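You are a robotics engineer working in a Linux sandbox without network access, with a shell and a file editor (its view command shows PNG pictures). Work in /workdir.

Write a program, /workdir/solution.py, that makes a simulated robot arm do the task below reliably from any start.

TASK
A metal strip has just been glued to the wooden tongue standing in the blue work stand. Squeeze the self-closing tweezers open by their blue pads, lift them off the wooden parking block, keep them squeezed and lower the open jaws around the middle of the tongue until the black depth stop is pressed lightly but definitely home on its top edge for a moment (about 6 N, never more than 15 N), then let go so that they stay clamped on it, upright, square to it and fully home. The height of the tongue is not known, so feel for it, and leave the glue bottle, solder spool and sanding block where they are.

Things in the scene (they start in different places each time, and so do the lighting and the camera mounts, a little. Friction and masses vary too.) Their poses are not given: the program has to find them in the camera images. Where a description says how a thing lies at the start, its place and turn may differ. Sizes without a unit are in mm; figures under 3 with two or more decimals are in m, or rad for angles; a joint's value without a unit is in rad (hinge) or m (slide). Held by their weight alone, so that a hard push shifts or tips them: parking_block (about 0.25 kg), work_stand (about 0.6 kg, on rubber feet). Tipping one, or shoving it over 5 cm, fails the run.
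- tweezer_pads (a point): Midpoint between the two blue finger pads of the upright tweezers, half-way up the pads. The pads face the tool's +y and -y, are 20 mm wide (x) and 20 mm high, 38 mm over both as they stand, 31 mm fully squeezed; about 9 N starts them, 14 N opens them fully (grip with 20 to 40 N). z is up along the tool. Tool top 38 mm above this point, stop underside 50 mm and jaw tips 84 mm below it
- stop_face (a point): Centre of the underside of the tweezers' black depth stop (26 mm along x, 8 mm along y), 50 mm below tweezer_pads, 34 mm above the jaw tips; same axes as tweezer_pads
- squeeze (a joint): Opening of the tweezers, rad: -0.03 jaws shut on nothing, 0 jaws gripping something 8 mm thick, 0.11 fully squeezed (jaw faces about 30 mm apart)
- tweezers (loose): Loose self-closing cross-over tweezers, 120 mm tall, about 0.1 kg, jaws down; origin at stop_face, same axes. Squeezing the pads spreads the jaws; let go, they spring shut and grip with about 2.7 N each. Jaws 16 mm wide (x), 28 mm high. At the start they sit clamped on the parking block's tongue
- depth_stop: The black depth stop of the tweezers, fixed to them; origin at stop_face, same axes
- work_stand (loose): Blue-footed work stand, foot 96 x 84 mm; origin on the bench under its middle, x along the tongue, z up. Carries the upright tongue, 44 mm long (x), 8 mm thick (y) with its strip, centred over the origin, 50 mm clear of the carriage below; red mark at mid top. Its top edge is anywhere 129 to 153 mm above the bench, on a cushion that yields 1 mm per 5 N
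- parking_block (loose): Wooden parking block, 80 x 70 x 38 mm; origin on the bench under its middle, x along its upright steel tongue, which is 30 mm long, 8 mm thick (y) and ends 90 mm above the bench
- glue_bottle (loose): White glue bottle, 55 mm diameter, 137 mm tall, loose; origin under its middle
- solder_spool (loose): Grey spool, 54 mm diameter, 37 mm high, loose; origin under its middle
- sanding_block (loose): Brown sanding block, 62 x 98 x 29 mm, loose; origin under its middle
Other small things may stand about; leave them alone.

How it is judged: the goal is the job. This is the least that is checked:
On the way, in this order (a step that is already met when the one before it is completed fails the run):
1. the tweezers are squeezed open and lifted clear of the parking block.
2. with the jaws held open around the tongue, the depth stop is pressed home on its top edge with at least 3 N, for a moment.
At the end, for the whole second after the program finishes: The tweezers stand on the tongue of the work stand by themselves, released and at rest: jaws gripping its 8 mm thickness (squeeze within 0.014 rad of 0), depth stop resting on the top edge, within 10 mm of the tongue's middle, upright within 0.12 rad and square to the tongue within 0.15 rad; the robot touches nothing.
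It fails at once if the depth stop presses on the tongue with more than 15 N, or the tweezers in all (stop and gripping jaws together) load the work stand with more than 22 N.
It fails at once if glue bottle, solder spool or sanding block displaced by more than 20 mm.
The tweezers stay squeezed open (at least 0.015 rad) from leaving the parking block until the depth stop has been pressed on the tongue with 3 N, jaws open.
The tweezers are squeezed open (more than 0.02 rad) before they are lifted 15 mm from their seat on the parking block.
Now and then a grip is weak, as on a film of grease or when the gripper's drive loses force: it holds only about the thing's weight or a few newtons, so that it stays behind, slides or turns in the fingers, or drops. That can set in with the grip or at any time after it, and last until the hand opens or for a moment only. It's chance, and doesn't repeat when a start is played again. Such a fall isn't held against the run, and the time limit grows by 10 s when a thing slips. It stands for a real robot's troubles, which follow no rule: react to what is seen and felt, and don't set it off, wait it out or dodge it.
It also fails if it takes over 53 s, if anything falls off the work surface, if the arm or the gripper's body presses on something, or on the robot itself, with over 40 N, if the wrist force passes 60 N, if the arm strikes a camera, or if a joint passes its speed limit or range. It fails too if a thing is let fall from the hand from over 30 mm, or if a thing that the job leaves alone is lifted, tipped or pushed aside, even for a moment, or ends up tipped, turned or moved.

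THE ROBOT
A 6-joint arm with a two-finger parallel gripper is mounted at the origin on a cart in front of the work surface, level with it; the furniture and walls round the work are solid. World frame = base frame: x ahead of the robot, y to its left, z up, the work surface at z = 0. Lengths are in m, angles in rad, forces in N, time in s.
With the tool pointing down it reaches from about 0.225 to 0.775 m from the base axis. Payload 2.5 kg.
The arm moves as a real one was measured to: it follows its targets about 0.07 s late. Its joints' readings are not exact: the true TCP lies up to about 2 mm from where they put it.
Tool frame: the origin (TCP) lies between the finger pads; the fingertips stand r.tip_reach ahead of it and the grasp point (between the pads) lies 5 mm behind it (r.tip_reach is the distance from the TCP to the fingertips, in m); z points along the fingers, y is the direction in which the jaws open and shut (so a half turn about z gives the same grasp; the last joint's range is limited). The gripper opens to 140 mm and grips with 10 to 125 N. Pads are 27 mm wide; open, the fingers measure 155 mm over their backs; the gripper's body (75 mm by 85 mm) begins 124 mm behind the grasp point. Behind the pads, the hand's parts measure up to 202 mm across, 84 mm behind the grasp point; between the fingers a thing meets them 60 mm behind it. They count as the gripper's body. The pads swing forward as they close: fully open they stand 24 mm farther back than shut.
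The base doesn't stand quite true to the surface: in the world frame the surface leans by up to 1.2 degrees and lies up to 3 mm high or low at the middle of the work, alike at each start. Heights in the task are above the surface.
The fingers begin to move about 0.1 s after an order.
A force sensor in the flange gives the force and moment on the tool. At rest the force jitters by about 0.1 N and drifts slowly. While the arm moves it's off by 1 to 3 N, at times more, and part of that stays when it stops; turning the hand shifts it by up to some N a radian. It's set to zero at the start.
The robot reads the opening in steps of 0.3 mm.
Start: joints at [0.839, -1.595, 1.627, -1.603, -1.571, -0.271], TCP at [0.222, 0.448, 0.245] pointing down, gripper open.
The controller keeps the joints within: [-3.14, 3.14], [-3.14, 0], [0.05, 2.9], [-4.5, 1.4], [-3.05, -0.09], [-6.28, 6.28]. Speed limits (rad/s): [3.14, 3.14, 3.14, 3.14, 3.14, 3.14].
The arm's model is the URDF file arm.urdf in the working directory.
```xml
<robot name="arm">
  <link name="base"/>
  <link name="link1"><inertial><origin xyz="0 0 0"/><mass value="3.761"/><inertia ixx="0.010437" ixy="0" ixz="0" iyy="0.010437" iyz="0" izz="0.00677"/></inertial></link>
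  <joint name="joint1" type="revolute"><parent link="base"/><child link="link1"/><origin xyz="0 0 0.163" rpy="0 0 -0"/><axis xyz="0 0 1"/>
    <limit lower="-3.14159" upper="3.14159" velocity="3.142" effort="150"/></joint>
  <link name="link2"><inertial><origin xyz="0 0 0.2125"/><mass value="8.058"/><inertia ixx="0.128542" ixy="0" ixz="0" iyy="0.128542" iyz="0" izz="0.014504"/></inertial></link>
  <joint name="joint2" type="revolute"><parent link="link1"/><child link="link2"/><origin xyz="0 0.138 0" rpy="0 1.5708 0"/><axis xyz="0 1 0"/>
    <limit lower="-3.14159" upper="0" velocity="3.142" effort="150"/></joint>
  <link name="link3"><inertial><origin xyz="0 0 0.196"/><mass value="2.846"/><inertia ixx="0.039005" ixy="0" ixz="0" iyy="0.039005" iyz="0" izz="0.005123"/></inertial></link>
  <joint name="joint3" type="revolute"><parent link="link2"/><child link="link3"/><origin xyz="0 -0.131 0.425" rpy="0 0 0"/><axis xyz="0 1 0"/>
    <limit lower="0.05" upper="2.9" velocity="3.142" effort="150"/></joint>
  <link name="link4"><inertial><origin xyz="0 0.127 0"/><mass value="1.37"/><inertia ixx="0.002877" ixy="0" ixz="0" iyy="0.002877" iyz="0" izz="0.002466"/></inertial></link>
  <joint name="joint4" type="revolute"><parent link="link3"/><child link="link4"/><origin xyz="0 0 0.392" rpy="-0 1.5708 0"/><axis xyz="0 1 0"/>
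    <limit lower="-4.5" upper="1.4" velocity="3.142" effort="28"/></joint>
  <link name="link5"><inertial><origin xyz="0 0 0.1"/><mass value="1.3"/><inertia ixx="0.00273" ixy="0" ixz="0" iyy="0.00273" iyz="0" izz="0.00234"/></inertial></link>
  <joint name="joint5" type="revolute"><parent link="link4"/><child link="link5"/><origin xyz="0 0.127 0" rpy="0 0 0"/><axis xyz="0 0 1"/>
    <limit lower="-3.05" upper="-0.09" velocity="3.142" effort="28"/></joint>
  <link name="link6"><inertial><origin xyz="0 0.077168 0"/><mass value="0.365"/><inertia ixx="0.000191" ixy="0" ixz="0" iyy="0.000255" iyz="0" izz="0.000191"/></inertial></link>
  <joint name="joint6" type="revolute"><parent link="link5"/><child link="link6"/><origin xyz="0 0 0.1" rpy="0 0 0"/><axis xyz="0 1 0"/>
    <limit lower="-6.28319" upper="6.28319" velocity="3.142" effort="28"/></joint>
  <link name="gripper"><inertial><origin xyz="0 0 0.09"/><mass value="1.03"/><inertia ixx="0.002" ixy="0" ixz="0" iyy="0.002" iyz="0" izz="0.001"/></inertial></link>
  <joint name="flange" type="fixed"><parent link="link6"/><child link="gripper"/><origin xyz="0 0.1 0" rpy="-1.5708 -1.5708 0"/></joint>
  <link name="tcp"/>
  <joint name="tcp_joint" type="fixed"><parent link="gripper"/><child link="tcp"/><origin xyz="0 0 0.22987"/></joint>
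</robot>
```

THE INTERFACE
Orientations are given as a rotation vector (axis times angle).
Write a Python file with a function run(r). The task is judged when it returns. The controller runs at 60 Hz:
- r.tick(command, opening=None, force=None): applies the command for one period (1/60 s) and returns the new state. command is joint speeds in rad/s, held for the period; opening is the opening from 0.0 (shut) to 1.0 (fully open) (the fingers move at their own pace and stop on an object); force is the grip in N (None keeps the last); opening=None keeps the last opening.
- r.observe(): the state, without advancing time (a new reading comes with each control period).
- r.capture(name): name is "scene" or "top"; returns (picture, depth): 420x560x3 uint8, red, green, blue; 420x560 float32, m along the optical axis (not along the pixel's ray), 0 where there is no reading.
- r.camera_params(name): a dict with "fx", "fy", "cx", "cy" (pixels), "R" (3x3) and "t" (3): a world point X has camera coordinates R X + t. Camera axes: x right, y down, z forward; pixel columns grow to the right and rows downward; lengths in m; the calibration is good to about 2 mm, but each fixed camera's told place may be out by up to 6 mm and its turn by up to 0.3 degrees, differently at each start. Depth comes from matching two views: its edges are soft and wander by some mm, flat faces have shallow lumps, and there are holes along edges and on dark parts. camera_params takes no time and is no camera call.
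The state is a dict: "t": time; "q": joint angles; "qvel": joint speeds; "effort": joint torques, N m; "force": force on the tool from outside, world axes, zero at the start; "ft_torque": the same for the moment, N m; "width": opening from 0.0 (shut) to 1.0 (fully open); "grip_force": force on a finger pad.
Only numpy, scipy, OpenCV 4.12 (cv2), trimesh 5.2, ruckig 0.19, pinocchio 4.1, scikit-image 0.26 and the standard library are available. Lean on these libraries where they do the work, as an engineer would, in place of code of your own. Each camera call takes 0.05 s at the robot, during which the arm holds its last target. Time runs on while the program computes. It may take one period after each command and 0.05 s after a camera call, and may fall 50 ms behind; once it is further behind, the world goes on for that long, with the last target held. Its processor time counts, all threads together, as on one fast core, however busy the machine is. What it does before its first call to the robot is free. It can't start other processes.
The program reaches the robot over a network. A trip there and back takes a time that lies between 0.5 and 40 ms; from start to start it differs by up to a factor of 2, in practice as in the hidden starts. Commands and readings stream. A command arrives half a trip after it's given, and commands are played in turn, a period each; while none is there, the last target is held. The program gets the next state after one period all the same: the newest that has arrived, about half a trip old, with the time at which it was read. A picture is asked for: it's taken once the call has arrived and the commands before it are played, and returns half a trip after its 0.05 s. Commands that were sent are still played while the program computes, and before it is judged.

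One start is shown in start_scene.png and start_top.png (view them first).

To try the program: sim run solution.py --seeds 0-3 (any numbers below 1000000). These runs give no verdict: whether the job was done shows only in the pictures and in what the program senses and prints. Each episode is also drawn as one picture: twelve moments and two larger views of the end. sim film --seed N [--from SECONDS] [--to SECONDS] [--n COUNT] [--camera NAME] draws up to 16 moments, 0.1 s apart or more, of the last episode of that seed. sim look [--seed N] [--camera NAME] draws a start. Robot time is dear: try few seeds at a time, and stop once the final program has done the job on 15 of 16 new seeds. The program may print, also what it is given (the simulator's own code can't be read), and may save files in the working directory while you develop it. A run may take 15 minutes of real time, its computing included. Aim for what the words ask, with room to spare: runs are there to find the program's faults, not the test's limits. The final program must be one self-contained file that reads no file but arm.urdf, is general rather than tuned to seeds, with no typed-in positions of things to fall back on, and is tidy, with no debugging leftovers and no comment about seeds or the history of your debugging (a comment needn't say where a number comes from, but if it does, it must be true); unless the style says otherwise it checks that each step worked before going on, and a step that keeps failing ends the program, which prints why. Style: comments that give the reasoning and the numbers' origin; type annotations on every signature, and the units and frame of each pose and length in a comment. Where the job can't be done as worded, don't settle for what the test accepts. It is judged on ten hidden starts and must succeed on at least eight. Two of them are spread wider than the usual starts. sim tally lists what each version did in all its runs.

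View /workdir/start_scene.png

View /workdir/start_top.png

```bash
cd /workdir; ls -la; sim --help; sim run --help; sim look --help; sim film --help; nproc; python3 -V
```

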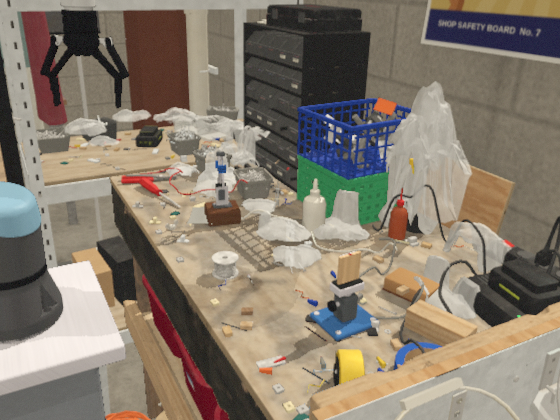

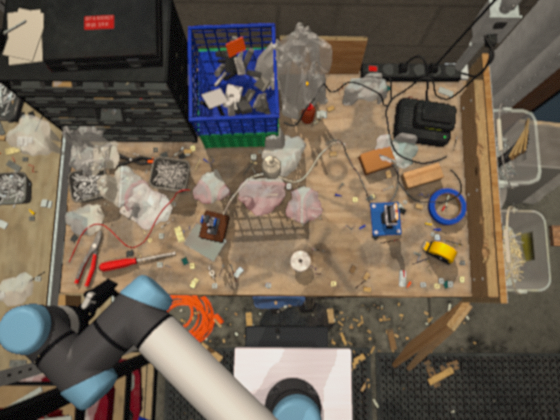

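```text
total 764
drwxr-xr-x  3 agent agent   4096 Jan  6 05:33 .
drwxr-xr-x 23 root  root    4096 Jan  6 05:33 ..
-rw-r--r--  1 agent agent   2854 Jan  1  1970 arm.urdf
drwxr-xr-x  2 agent agent   4096 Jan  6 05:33 pics
-rw-r--r--  1 agent agent 393409 Jan  1  1970 start_scene.png
-rw-r--r--  1 agent agent 368340 Jan  1  1970 start_top.png
usage: sim [-h] {run,look,film,tally} ...

positional arguments:
  {run,look,film,tally}

options:
  -h, --help            show this help message and exit
usage: sim run [-h] [--seeds SEEDS] [--film] program

positional arguments:
  program

options:
  -h, --help     show this help message and exit
  --seeds SEEDS
  --film
usage: sim look [-h] [--seed SEED] [--camera CAMERA]

options:
  -h, --help       show this help message and exit
  --seed SEED
  --camera CAMERA
usage: sim film [-h] [--seed SEED] [--from START] [--to STOP] [--n N]
                [--camera CAMERA]

options:
  -h, --help       show this help message and exit
  --seed SEED
  --from START
  --to STOP
  --n N
  --camera CAMERA
4
Python 3.13.15
```

```bash
cd /workdir; mkdir -p data dev; cat > dev/cap.py <<'E'
import numpy as np, time, pickle, os
def run(r):
    d={}
    print(r.tip_reach, [a for a in dir(r) if not a.startswith('_')])
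    print(r.observe())
    for n in ('scene','top'):
        d[n]=[r.capture(n) for _ in range(4)]
        d[n+'_p']=r.camera_params(n)
        print(d[n+'_p'])
    k=len(os.listdir('data'))
    pickle.dump(d,open(f'data/cap_{time.time():.3f}.pkl','wb'))
E
sim run dev/cap.py --seeds 0-5; ls data pics; sim tally
```

```text
seed 0: ran (1.88 s)
  peaks (forces smoothed over 0.04 s; joint_speed as a share of its limit): {'wrist_N': 0.02, 'joint_speed': 0.0}
  printed:
    0.014 ['IKError', 'camera_params', 'capture', 'observe', 'tick', 'tip_reach']
    {'t': 0.0, 'q': array([ 0.838704, -1.5945  ,  1.6272  , -1.6035  , -1.5708  , -0.271308]), 'qvel': array([ 1.43663154e-04, -4.05550302e-04, -1.20348432e-03, -2.56319568e-04,
           -1.13538750e-03,  4.70907915e-05]), 'effort': array([-1.59745354e-01, -2.25175948e+01, -2.37041140e+01, -2.65262327e+00,
           -1.83287840e-02,  6.50850969e-03]), 'force': array([0., 0., 0.]), 'ft_torque': array([-8.26500659e-05, -1.16291283e-03,  7.03458066e-04]), 'grip_force': 0.0, 'width': 0.9996142857142856}
    {'fx': 536.8028871040973, 'fy': 536.8028871040973, 'cx': 274.7586775448983, 'cy': 201.89133154732758, 'R': array([[ 0.87912848, -0.47514049, -0.03707605],
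           [-0.20137114, -0.29982225, -0.93250002],
           [ 0.43195229,  0.82725337, -0.35926186]]), 't': array([-0.45424821,  0.22560046,  0.94834112])}
    {'fx': 507.2548722658442, 'fy': 507.2548722658442, 'cx': 281.64672869921765, 'cy': 201.93034219680828, 'R': array([[ 0.00257317, -0.99999518, -0.00173908],
           [-0.9817024 , -0.00219497, -0.19040901],
           [ 0.19040427,  0.00219721, -0.98170331]]), 't': array([0.04470051, 0.56847191, 1.32697064])}
seed 1: ran (1.91 s)
  peaks (forces smoothed over 0.04 s; joint_speed as a share of its limit): {'wrist_N': 0.02, 'joint_speed': 0.0}
  printed:
    0.014 ['IKError', 'camera_params', 'capture', 'observe', 'tick', 'tip_reach']
    {'t': 0.0, 'q': array([ 0.838704, -1.5945  ,  1.6272  , -1.6035  , -1.5708  , -0.271296]), 'qvel': array([-5.27683395e-04,  6.77021933e-05, -1.06029768e-03,  1.07323244e-04,
            7.32760389e-04,  8.94175964e-04]), 'effort': array([-1.56233572e-01, -2.25388305e+01, -2.36960989e+01, -2.65021830e+00,
           -4.33522844e-04,  1.51114159e-02]), 'force': array([0., 0., 0.]), 'ft_torque': array([0.01347882, 0.00898536, 0.00507897]), 'grip_force': 0.0, 'width': 0.9996142857142856}
    {'fx': 536.8028871040973, 'fy': 536.8028871040973, 'cx': 274.7586775448983, 'cy': 201.89133154732758, 'R': array([[ 0.8786756 , -0.47732527, -0.00947559],
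           [-0.18070731, -0.31414991, -0.93201647],
           [ 0.44189825,  0.82065244, -0.36229202]]), 't': array([-0.47644244,  0.22242117,  0.92218315])}
    {'fx': 507.2548722658442, 'fy': 507.2548722658442, 'cx': 281.64672869921765, 'cy': 201.93034219680828, 'R': array([[-1.90297533e-02, -9.99818732e-01, -6.09519820e-04],
           [-9.85893910e-01,  1.88661037e-02, -1.66304743e-01],
           [ 1.66286096e-01, -2.56381634e-03, -9.86074217e-01]]), 't': array([0.03901689, 0.53403603, 1.33625656])}
seed 2: ran (1.96 s)
  peaks (forces smoothed over 0.04 s; joint_speed as a share of its limit): {'wrist_N': 0.02, 'joint_speed': 0.0}
  printed:
    0.014 ['IKError', 'camera_params', 'capture', 'observe', 'tick', 'tip_reach']
    {'t': 0.0, 'q': array([ 0.838704, -1.5945  ,  1.6272  , -1.6035  , -1.5708  , -0.271296]), 'qvel': array([-0.00064875, -0.00053843,  0.00038608,  0.000498  ,  0.00026235,
           -0.00066676]), 'effort': array([-1.59687178e-01, -2.25531054e+01, -2.37047468e+01, -2.65294611e+00,
           -1.68593430e-02, -1.16344724e-02]), 'force': array([0., 0., 0.]), 'ft_torque': array([-0.00020692,  0.00195818,  0.00147665]), 'grip_force': 0.0, 'width': 0.9996142857142856}
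    {'fx': 536.8028871040973, 'fy': 536.8028871040973, 'cx': 274.7586775448983, 'cy': 201.89133154732758, 'R': array([[ 0.88215258, -0.47095843, -0.00223102],
           [-0.17530417, -0.32395826, -0.92968785],
           [ 0.43712158,  0.82051764, -0.36834159]]), 't': array([-0.46513684,  0.20776437,  0.9521948 ])}
    {'fx': 507.2548722658442, 'fy': 507.2548722658442, 'cx': 281.64672869921765, 'cy': 201.93034219680828, 'R': array([[-0.02900598, -0.99950248, -0.0123871 ],
           [-0.98220133,  0.03080023, -0.18528867],
           [ 0.18557801,  0.00679214, -0.98260606]]), 't': array([0.05093895, 0.55149808, 1.35617304])}
seed 3: ran (1.97 s)
  peaks (forces smoothed over 0.04 s; joint_speed as a share of its limit): {'wrist_N': 0.02, 'joint_speed': 0.0}
  printed:
    0.014 ['IKError', 'camera_params', 'capture', 'observe', 'tick', 'tip_reach']
    {'t': 0.0, 'q': array([ 0.838704, -1.5945  ,  1.6272  , -1.6035  , -1.5708  , -0.271296]), 'qvel': array([-0.00080863,  0.00038163, -0.00012503,  0.00069126, -0.00051768,
           -0.00043878]), 'effort': array([-1.73241228e-01, -2.25770886e+01, -2.37083952e+01, -2.63477775e+00,
           -9.21744858e-03, -2.29155182e-03]), 'force': array([0., 0., 0.]), 'ft_torque': array([-0.01061113,  0.00166199,  0.00808913]), 'grip_force': 0.0, 'width': 0.9996142857142856}
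    {'fx': 536.8028871040973, 'fy': 536.8028871040973, 'cx': 274.7586775448983, 'cy': 201.89133154732758, 'R': array([[ 0.89212439, -0.45143438,  0.01791846],
           [-0.14848156, -0.33042553, -0.9320795 ],
           [ 0.42669345,  0.82887029, -0.36181036]]), 't': array([-0.46152023,  0.21145207,  0.94455114])}
    {'fx': 507.2548722658442, 'fy': 507.2548722658442, 'cx': 281.64672869921765, 'cy': 201.93034219680828, 'R': array([[-0.01234992, -0.99988213, -0.00912151],
           [-0.98480195,  0.01374311, -0.17313649],
           [ 0.17324145,  0.00684466, -0.9848556 ]]), 't': array([0.04114194, 0.54933365, 1.35526783])}
seed 4: ran (1.93 s)
  peaks (forces smoothed over 0.04 s; joint_speed as a share of its limit): {'wrist_N': 0.02, 'joint_speed': 0.0}
  printed:
    0.014 ['IKError', 'camera_params', 'capture', 'observe', 'tick', 'tip_reach']
    {'t': 0.0, 'q': array([ 0.838704, -1.5945  ,  1.6272  , -1.6035  , -1.5708  , -0.271296]), 'qvel': array([-0.00044791,  0.00012646, -0.00050741, -0.00028562, -0.00077398,
            0.00027802]), 'effort': array([-1.62511396e-01, -2.25656704e+01, -2.37084677e+01, -2.64652408e+00,
           -3.13420667e-02, -8.83106235e-03]), 'force': array([0., 0., 0.]), 'ft_torque': array([ 0.00188233, -0.00352059,  0.01647462]), 'grip_force': 0.0, 'width': 0.9996142857142856}
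    {'fx': 536.8028871040973, 'fy': 536.8028871040973, 'cx': 274.7586775448983, 'cy': 201.89133154732758, 'R': array([[ 0.88043947, -0.47414597, -0.00345582],
           [-0.18718321, -0.34086481, -0.92128911],
           [ 0.43564755,  0.81178617, -0.38886299]]), 't': array([-0.47091236,  0.21294876,  0.93612195])}
    {'fx': 507.2548722658442, 'fy': 507.2548722658442, 'cx': 281.64672869921765, 'cy': 201.93034219680828, 'R': array([[-0.07492928, -0.99714401, -0.00945648],
           [-0.97851849,  0.07534954, -0.19189583],
           [ 0.19206032, -0.00512527, -0.98136974]]), 't': array([0.06678152, 0.56755285, 1.31807589])}
seed 5: ran (1.93 s)
  peaks (forces smoothed over 0.04 s; joint_speed as a share of its limit): {'wrist_N': 0.02, 'joint_speed': 0.0}
  printed:
    0.014 ['IKError', 'camera_params', 'capture', 'observe', 'tick', 'tip_reach']
    {'t': 0.0, 'q': array([ 0.838704, -1.5945  ,  1.6272  , -1.6035  , -1.5708  , -0.271308]), 'qvel': array([-7.80037161e-05,  9.21149624e-04, -7.04579784e-04, -7.18764454e-04,
           -2.66906548e-05,  3.18265874e-05]), 'effort': array([-1.60909551e-01, -2.25953511e+01, -2.37246881e+01, -2.63906001e+00,
           -3.56885211e-02,  7.57023137e-03]), 'force': array([0., 0., 0.]), 'ft_torque': array([-0.01585502, -0.00557638, -0.00135265]), 'grip_force': 0.0, 'width': 0.9996142857142856}
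    {'fx': 536.8028871040973, 'fy': 536.8028871040973, 'cx': 274.7586775448983, 'cy': 201.89133154732758, 'R': array([[ 0.87219524, -0.48872768, -0.02051153],
           [-0.18585428, -0.2923091 , -0.93809039],
           [ 0.45247503,  0.82201013, -0.34578274]]), 't': array([-0.46801101,  0.2456761 ,  0.91013372])}
    {'fx': 507.2548722658442, 'fy': 507.2548722658442, 'cx': 281.64672869921765, 'cy': 201.93034219680828, 'R': array([[-3.76653911e-02, -9.99263548e-01, -7.32666642e-03],
           [-9.79602408e-01,  3.83705371e-02, -1.97248127e-01],
           [ 1.97383991e-01, -2.52207760e-04, -9.80326219e-01]]), 't': array([0.05173363, 0.55758398, 1.34940523])}
6 run
data:
cap_1799213606.719.pkl
cap_1799213606.720.pkl
cap_1799213606.758.pkl
cap_1799213606.781.pkl
cap_1799213612.739.pkl
cap_1799213612.760.pkl

pics:
version 1, dev/cap.py: 6 runs, on seeds 0-5; peak wrist force 0 N, highest fall 0 mm, largest shift of a thing to be left alone 0 mm
The program as it stands hasn't run.
```

```bash
cd /workdir; cat > dev/view.py <<'E'
import numpy as np,pickle,glob,cv2
fs=sorted(glob.glob('data/cap_*.pkl'))
ims=[];
for f in fs:
    d=pickle.load(open(f,'rb'))
    ims.append(np.hstack([d['scene'][0][0],d['top'][0][0]]))
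    for n in('scene','top'):
        p=d[n+'_p'];print(-p['R'].T@p['t'],end=' ')
        D=np.array([x[1] for x in d[n]]);m=(D>0).all(0);print(np.median(D.std(0)[m]),(D>0).mean(),m.mean(), np.std(np.array([x[0] for x in d[n]]).astype(float),axis=0).mean(),end=' ')
    print()
cv2.imwrite('a.png',np.vstack(ims[:3])[...,::-1]);cv2.imwrite('b.png',np.vstack(ims[3:6])[...,::-1])
E
python3 dev/view.py; python3 -c "import matplotlib; print(matplotlib.__version__)"
```

View /workdir/a.png

View /workdir/b.png

```text
[ 0.03513384 -0.93271007  0.5342335 ] 0.0023045978 0.9063956207482993 0.84734268707483 1.2471926237515958 [0.30529434 0.04303244 1.41101137] 0.0027375384 0.9393813775510204 0.8876318027210884 0.9468433647110783 
[ 0.05132036 -0.91433628  0.53688521] 0.0023101247 0.9073150510204082 0.8459013605442177 1.3042104721054448 [0.30504447 0.03236055 1.40648464] 0.0028116 0.937860331632653 0.8807865646258504 1.0004657499910679 
[ 0.04009641 -0.92138732  0.54710826] 0.0023360471 0.9010214710884353 0.829421768707483 1.4007552583600564 [0.30670439 0.02431119 1.43022809] 0.0028208934 0.9368463010204081 0.8803826530612245 0.9686827664278537 
[ 0.03051874 -0.93304577  0.54285123] 0.0023104062 0.9063690476190476 0.8383545918367347 1.3548577025550528 [0.29148379 0.02471602 1.43540118] 0.0028434033 0.9346768707482993 0.878843537414966 0.9783746940336591 
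[ 0.04204415 -0.90505571  0.53557529] 0.0023356723 0.9029028486394558 0.8302806122448979 1.370473954703391 [0.28180819 0.03064107 1.43321875] 0.0028645666 0.9323575680272109 0.8693197278911564 1.0163050932782594 
[ 0.04665103 -0.91062531  0.55858317] 0.0023201553 0.9045046768707483 0.8344472789115647 1.340096652251074 [0.30721477 0.03058144 1.40306234] 0.0027669533 0.9379272959183673 0.8804506802721088 0.9917184626509545 
Traceback (most recent call last):
  File "<string>", line 1, in <module>
    import matplotlib; print(matplotlib.__version__)
    ^^^^^^^^^^^^^^^^^
ModuleNotFoundError: No module named 'matplotlib'
```

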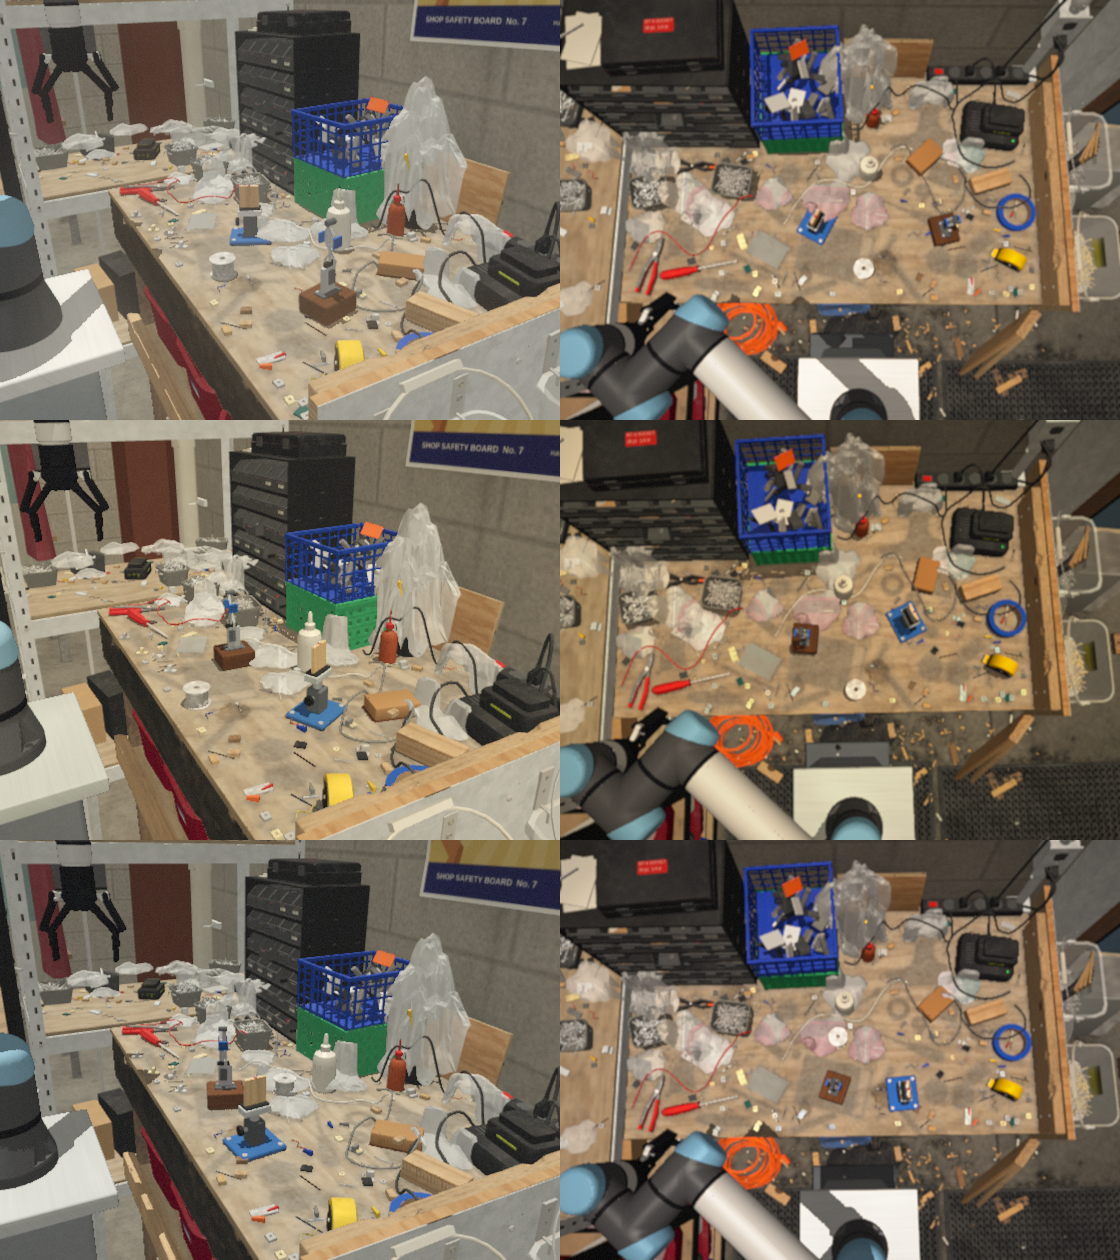

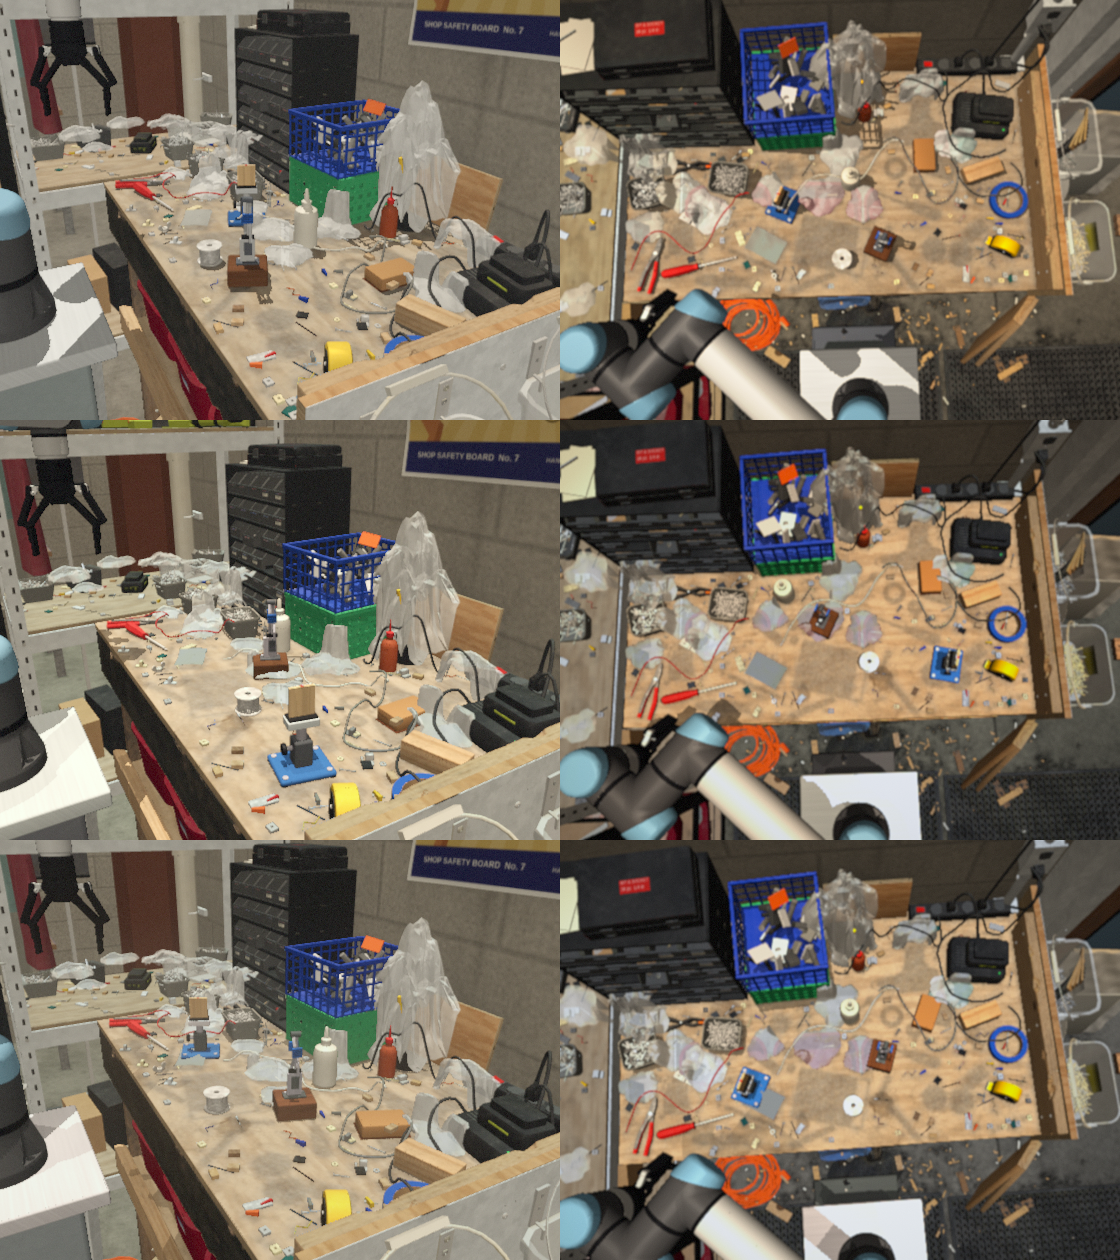

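```bash
cd /workdir; cat > dev/zoom.py <<'E'
import numpy as np,pickle,glob,cv2
fs=sorted(glob.glob('data/cap_*.pkl'))
top=[((385,228),(257,222)),((245,218),(347,202)),((275,245),(342,252)),((320,243),(222,203)),((263,200),(387,243)),((323,215),(190,245))]
sc=[((327,285),(250,215)),((232,210),(315,265)),((226,228),(250,278)),((247,250),(243,195)),((270,222),(302,315)),((294,238),(200,190))]
for name,L,h,s in(('top',top,28,5),('scene',sc,56,3)):
  rows=[]
  for k in range(2):
    r1=[];r2=[]
    for f,l in zip(fs,L):
        d=pickle.load(open(f,'rb'))
        im=np.mean([x[0] for x in d[name]],0).astype(np.uint8)
        D=np.array([x[1] for x in d[name]]);D=D.sum(0)/np.maximum((D>0).sum(0),1)
        p=d[name+'_p'];v,u=np.mgrid[:420,:560]
        X=(np.dstack([(u-p['cx'])/p['fx']*D,(v-p['cy'])/p['fy']*D,D])-p['t'])@p['R']
        x,y=l[k]; w=h if name=='top' else 45
        val=X[...,2]/0.19 if name=='top' else (D-D[y,x])/0.2+.5
        z=cv2.applyColorMap(np.clip(val*255,0,255).astype(np.uint8),cv2.COLORMAP_TURBO);z[D==0]=0
        r1.append(cv2.resize(im[y-h:y+h,x-w:x+w,::-1],None,fx=s,fy=s,interpolation=cv2.INTER_CUBIC))
        r2.append(cv2.resize(z[y-h:y+h,x-w:x+w],None,fx=s,fy=s,interpolation=cv2.INTER_NEAREST))
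    rows+= [np.hstack(r1),np.hstack(r2)]
  cv2.imwrite(name+'_z.png',np.vstack(rows))
E
python3 dev/zoom.py
```

View /workdir/top_z.png

View /workdir/scene_z.png

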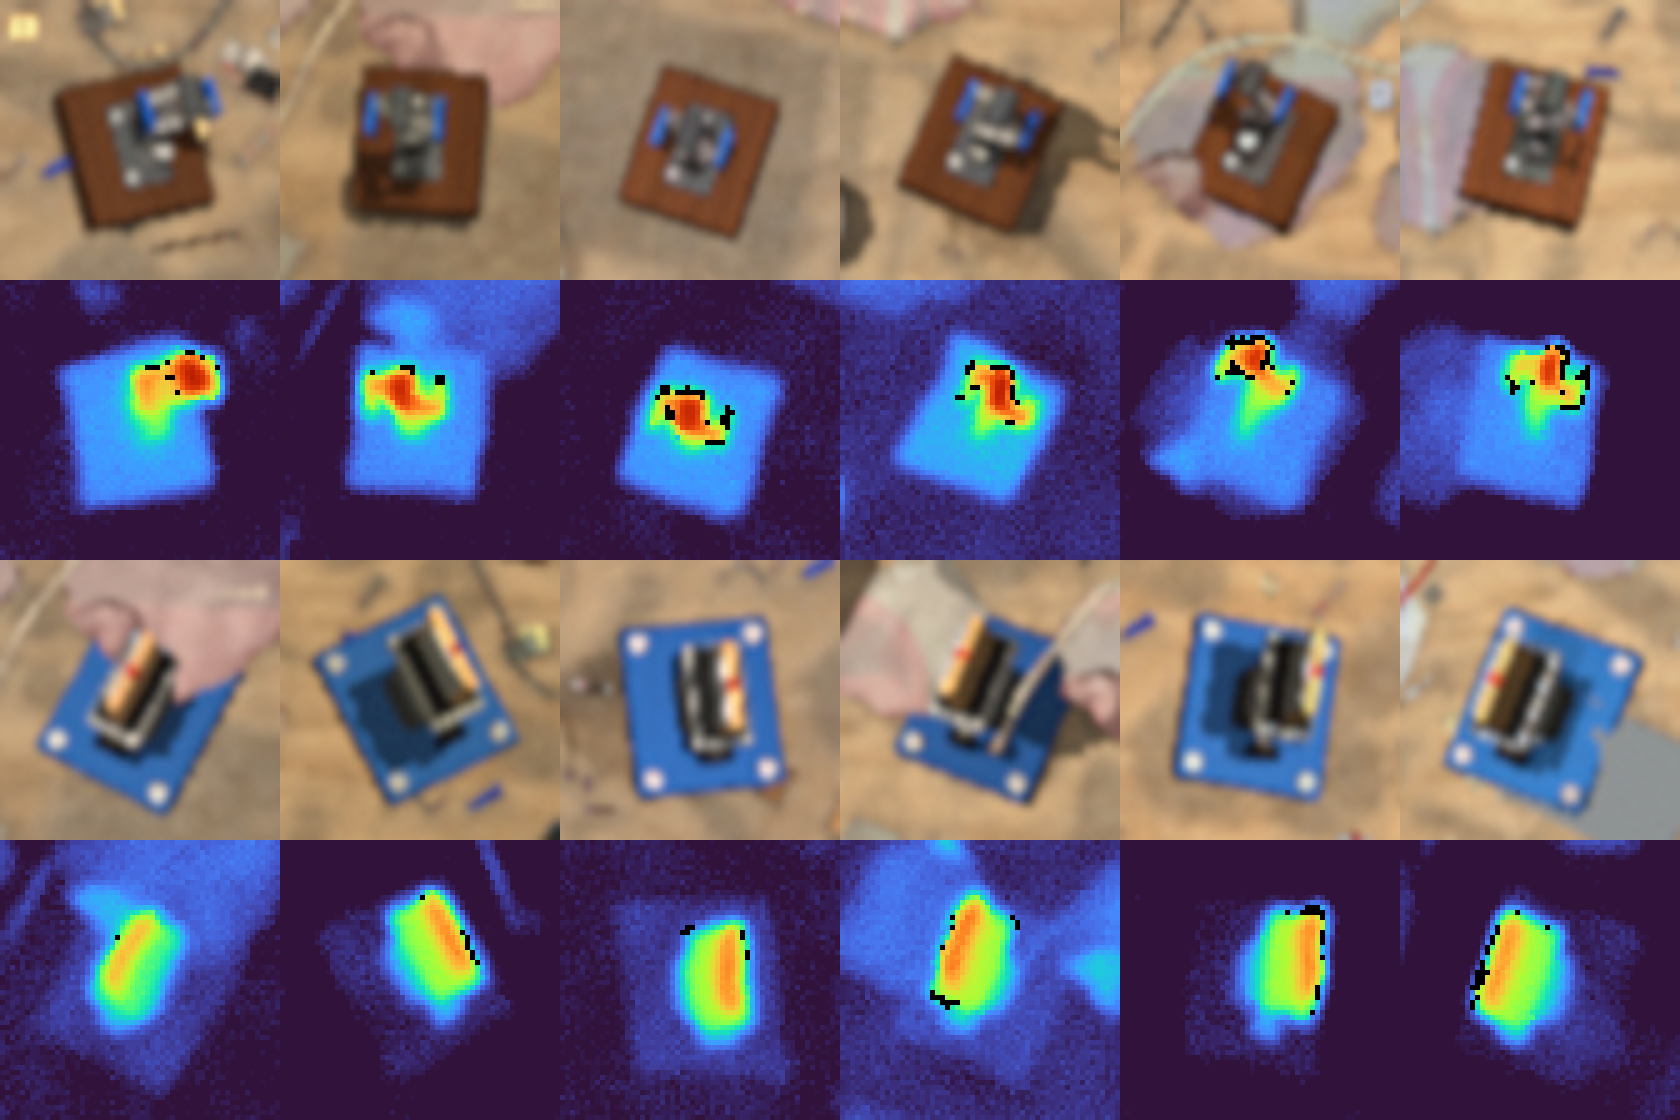

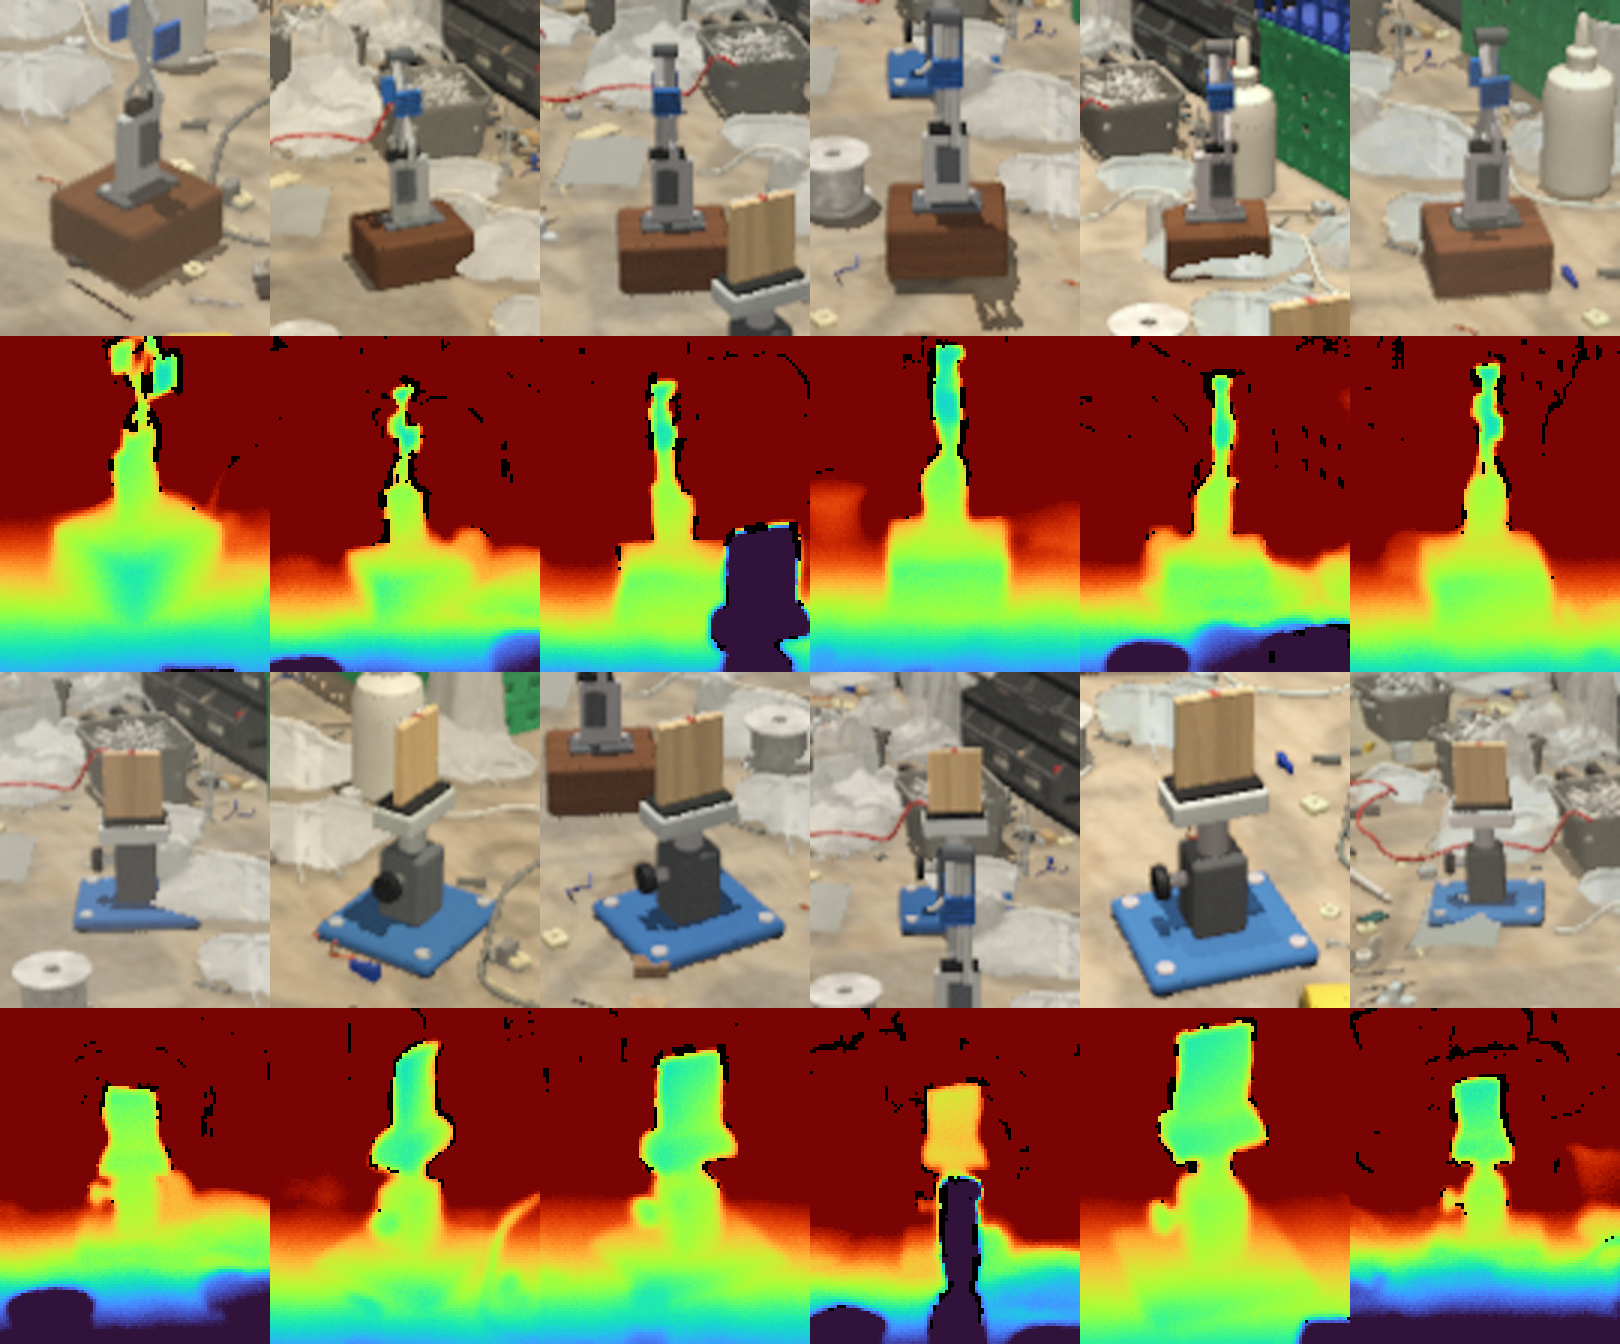

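```bash
cd /workdir; cat > dev/arm.py <<'E'
import numpy as np, pinocchio as pin
from scipy.spatial.transform import Rotation as Rot
DT=1/60
class Arm:
    def __init__(s,r):
        s.m=pin.buildModelFromUrdf('arm.urdf');s.d=s.m.createData();s.f=s.m.getFrameId('tcp')
        s.r=r;s.log=[]
        if r is not None:
            s.s=r.observe();s.q=s.s['q'].copy()
    def fk(s,q):
        pin.framesForwardKinematics(s.m,s.d,q);return s.d.oMf[s.f].homogeneous.copy()
    def ik(s,T,q):
        q=q.copy()
        for _ in range(50):
            C=s.fk(q);e=np.r_[T[:3,3]-C[:3,3],pin.log3(T[:3,:3]@C[:3,:3].T)]
            if np.abs(e).max()<1e-6:break
            J=pin.computeFrameJacobian(s.m,s.d,q,s.f,pin.LOCAL_WORLD_ALIGNED)
            q+=np.clip(np.linalg.solve(J,e),-.3,.3)
        return q
    def step(s,q,**k):
        s.s=s.r.tick((q-s.q)/DT,**k);s.q=q.copy();s.log.append((s.s,s.q))
    def wait(s,t,**k):
        for _ in range(round(t/DT)):s.step(s.q,**k)
    def move(s,T,dur,**k):
        A=s.fk(s.q);w=pin.log3(T[:3,:3]@A[:3,:3].T);n=round(dur/DT)
        for i in range(1,n+1):
            u=i/n;u=u**3*(10-15*u+6*u*u);B=np.eye(4);B[:3,3]=A[:3,3]+u*(T[:3,3]-A[:3,3]);B[:3,:3]=pin.exp3(u*w)@A[:3,:3]
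            s.step(s.ik(B,s.q),**k)
def pose(p,yaw,tilt=0):
    T=np.eye(4);T[:3,3]=p
    T[:3,:3]=(Rot.from_euler('z',yaw)*Rot.from_euler('y',-tilt)*Rot.from_euler('y',np.pi)).as_matrix()
    return T
E
cd /workdir; python3 -c "
import sys;sys.path.insert(0,'dev')
from arm import *
a=Arm(None);q=np.array([0.839, -1.595, 1.627, -1.603, -1.571, -0.271]);print(a.fk(q).round(3))
for yaw in (0,np.pi):
  for p,t in (([.5,.2,.25],0),([.5,.2,.25],.7),([.5,-.2,.25],.7),([.4,-.2,.25],.7),([.4,0,.25],.7)): print(a.ik(pose(p,yaw,t if yaw==0 else -t),q).round(2))
"; sim look --seed 0 --camera foo
```

```text
[[ 0.445  0.896  0.     0.222]
 [ 0.896 -0.445  0.     0.448]
 [ 0.     0.    -1.     0.245]
 [ 0.     0.     0.     1.   ]]
[ 0.13 -1.5   1.52 -1.59 -1.57 -3.01]
[ 0.22 -1.86  2.21 -2.6  -1.71 -2.98]
[-0.96 -3.07  2.82 -2.5  -1.57 -2.07]
[-0.96 -3.39  2.81 -2.2  -1.57 -2.1 ]
[ 0.07 -2.69  2.65 -2.72 -2.07 -2.97]
[ 0.13 -1.5   1.52 -1.59 -1.57  0.13]
[ 0.22 -1.86  2.21 -2.6  -1.71  0.17]
[-0.36 -2.79  2.38 -1.61 -0.88 -1.3 ]
[-0.36 -2.79  2.41 -1.6  -0.88 -1.14]
[-0.36 -2.79  2.63 -1.93 -1.03 -0.79]
refused: cameras: scene, top
```

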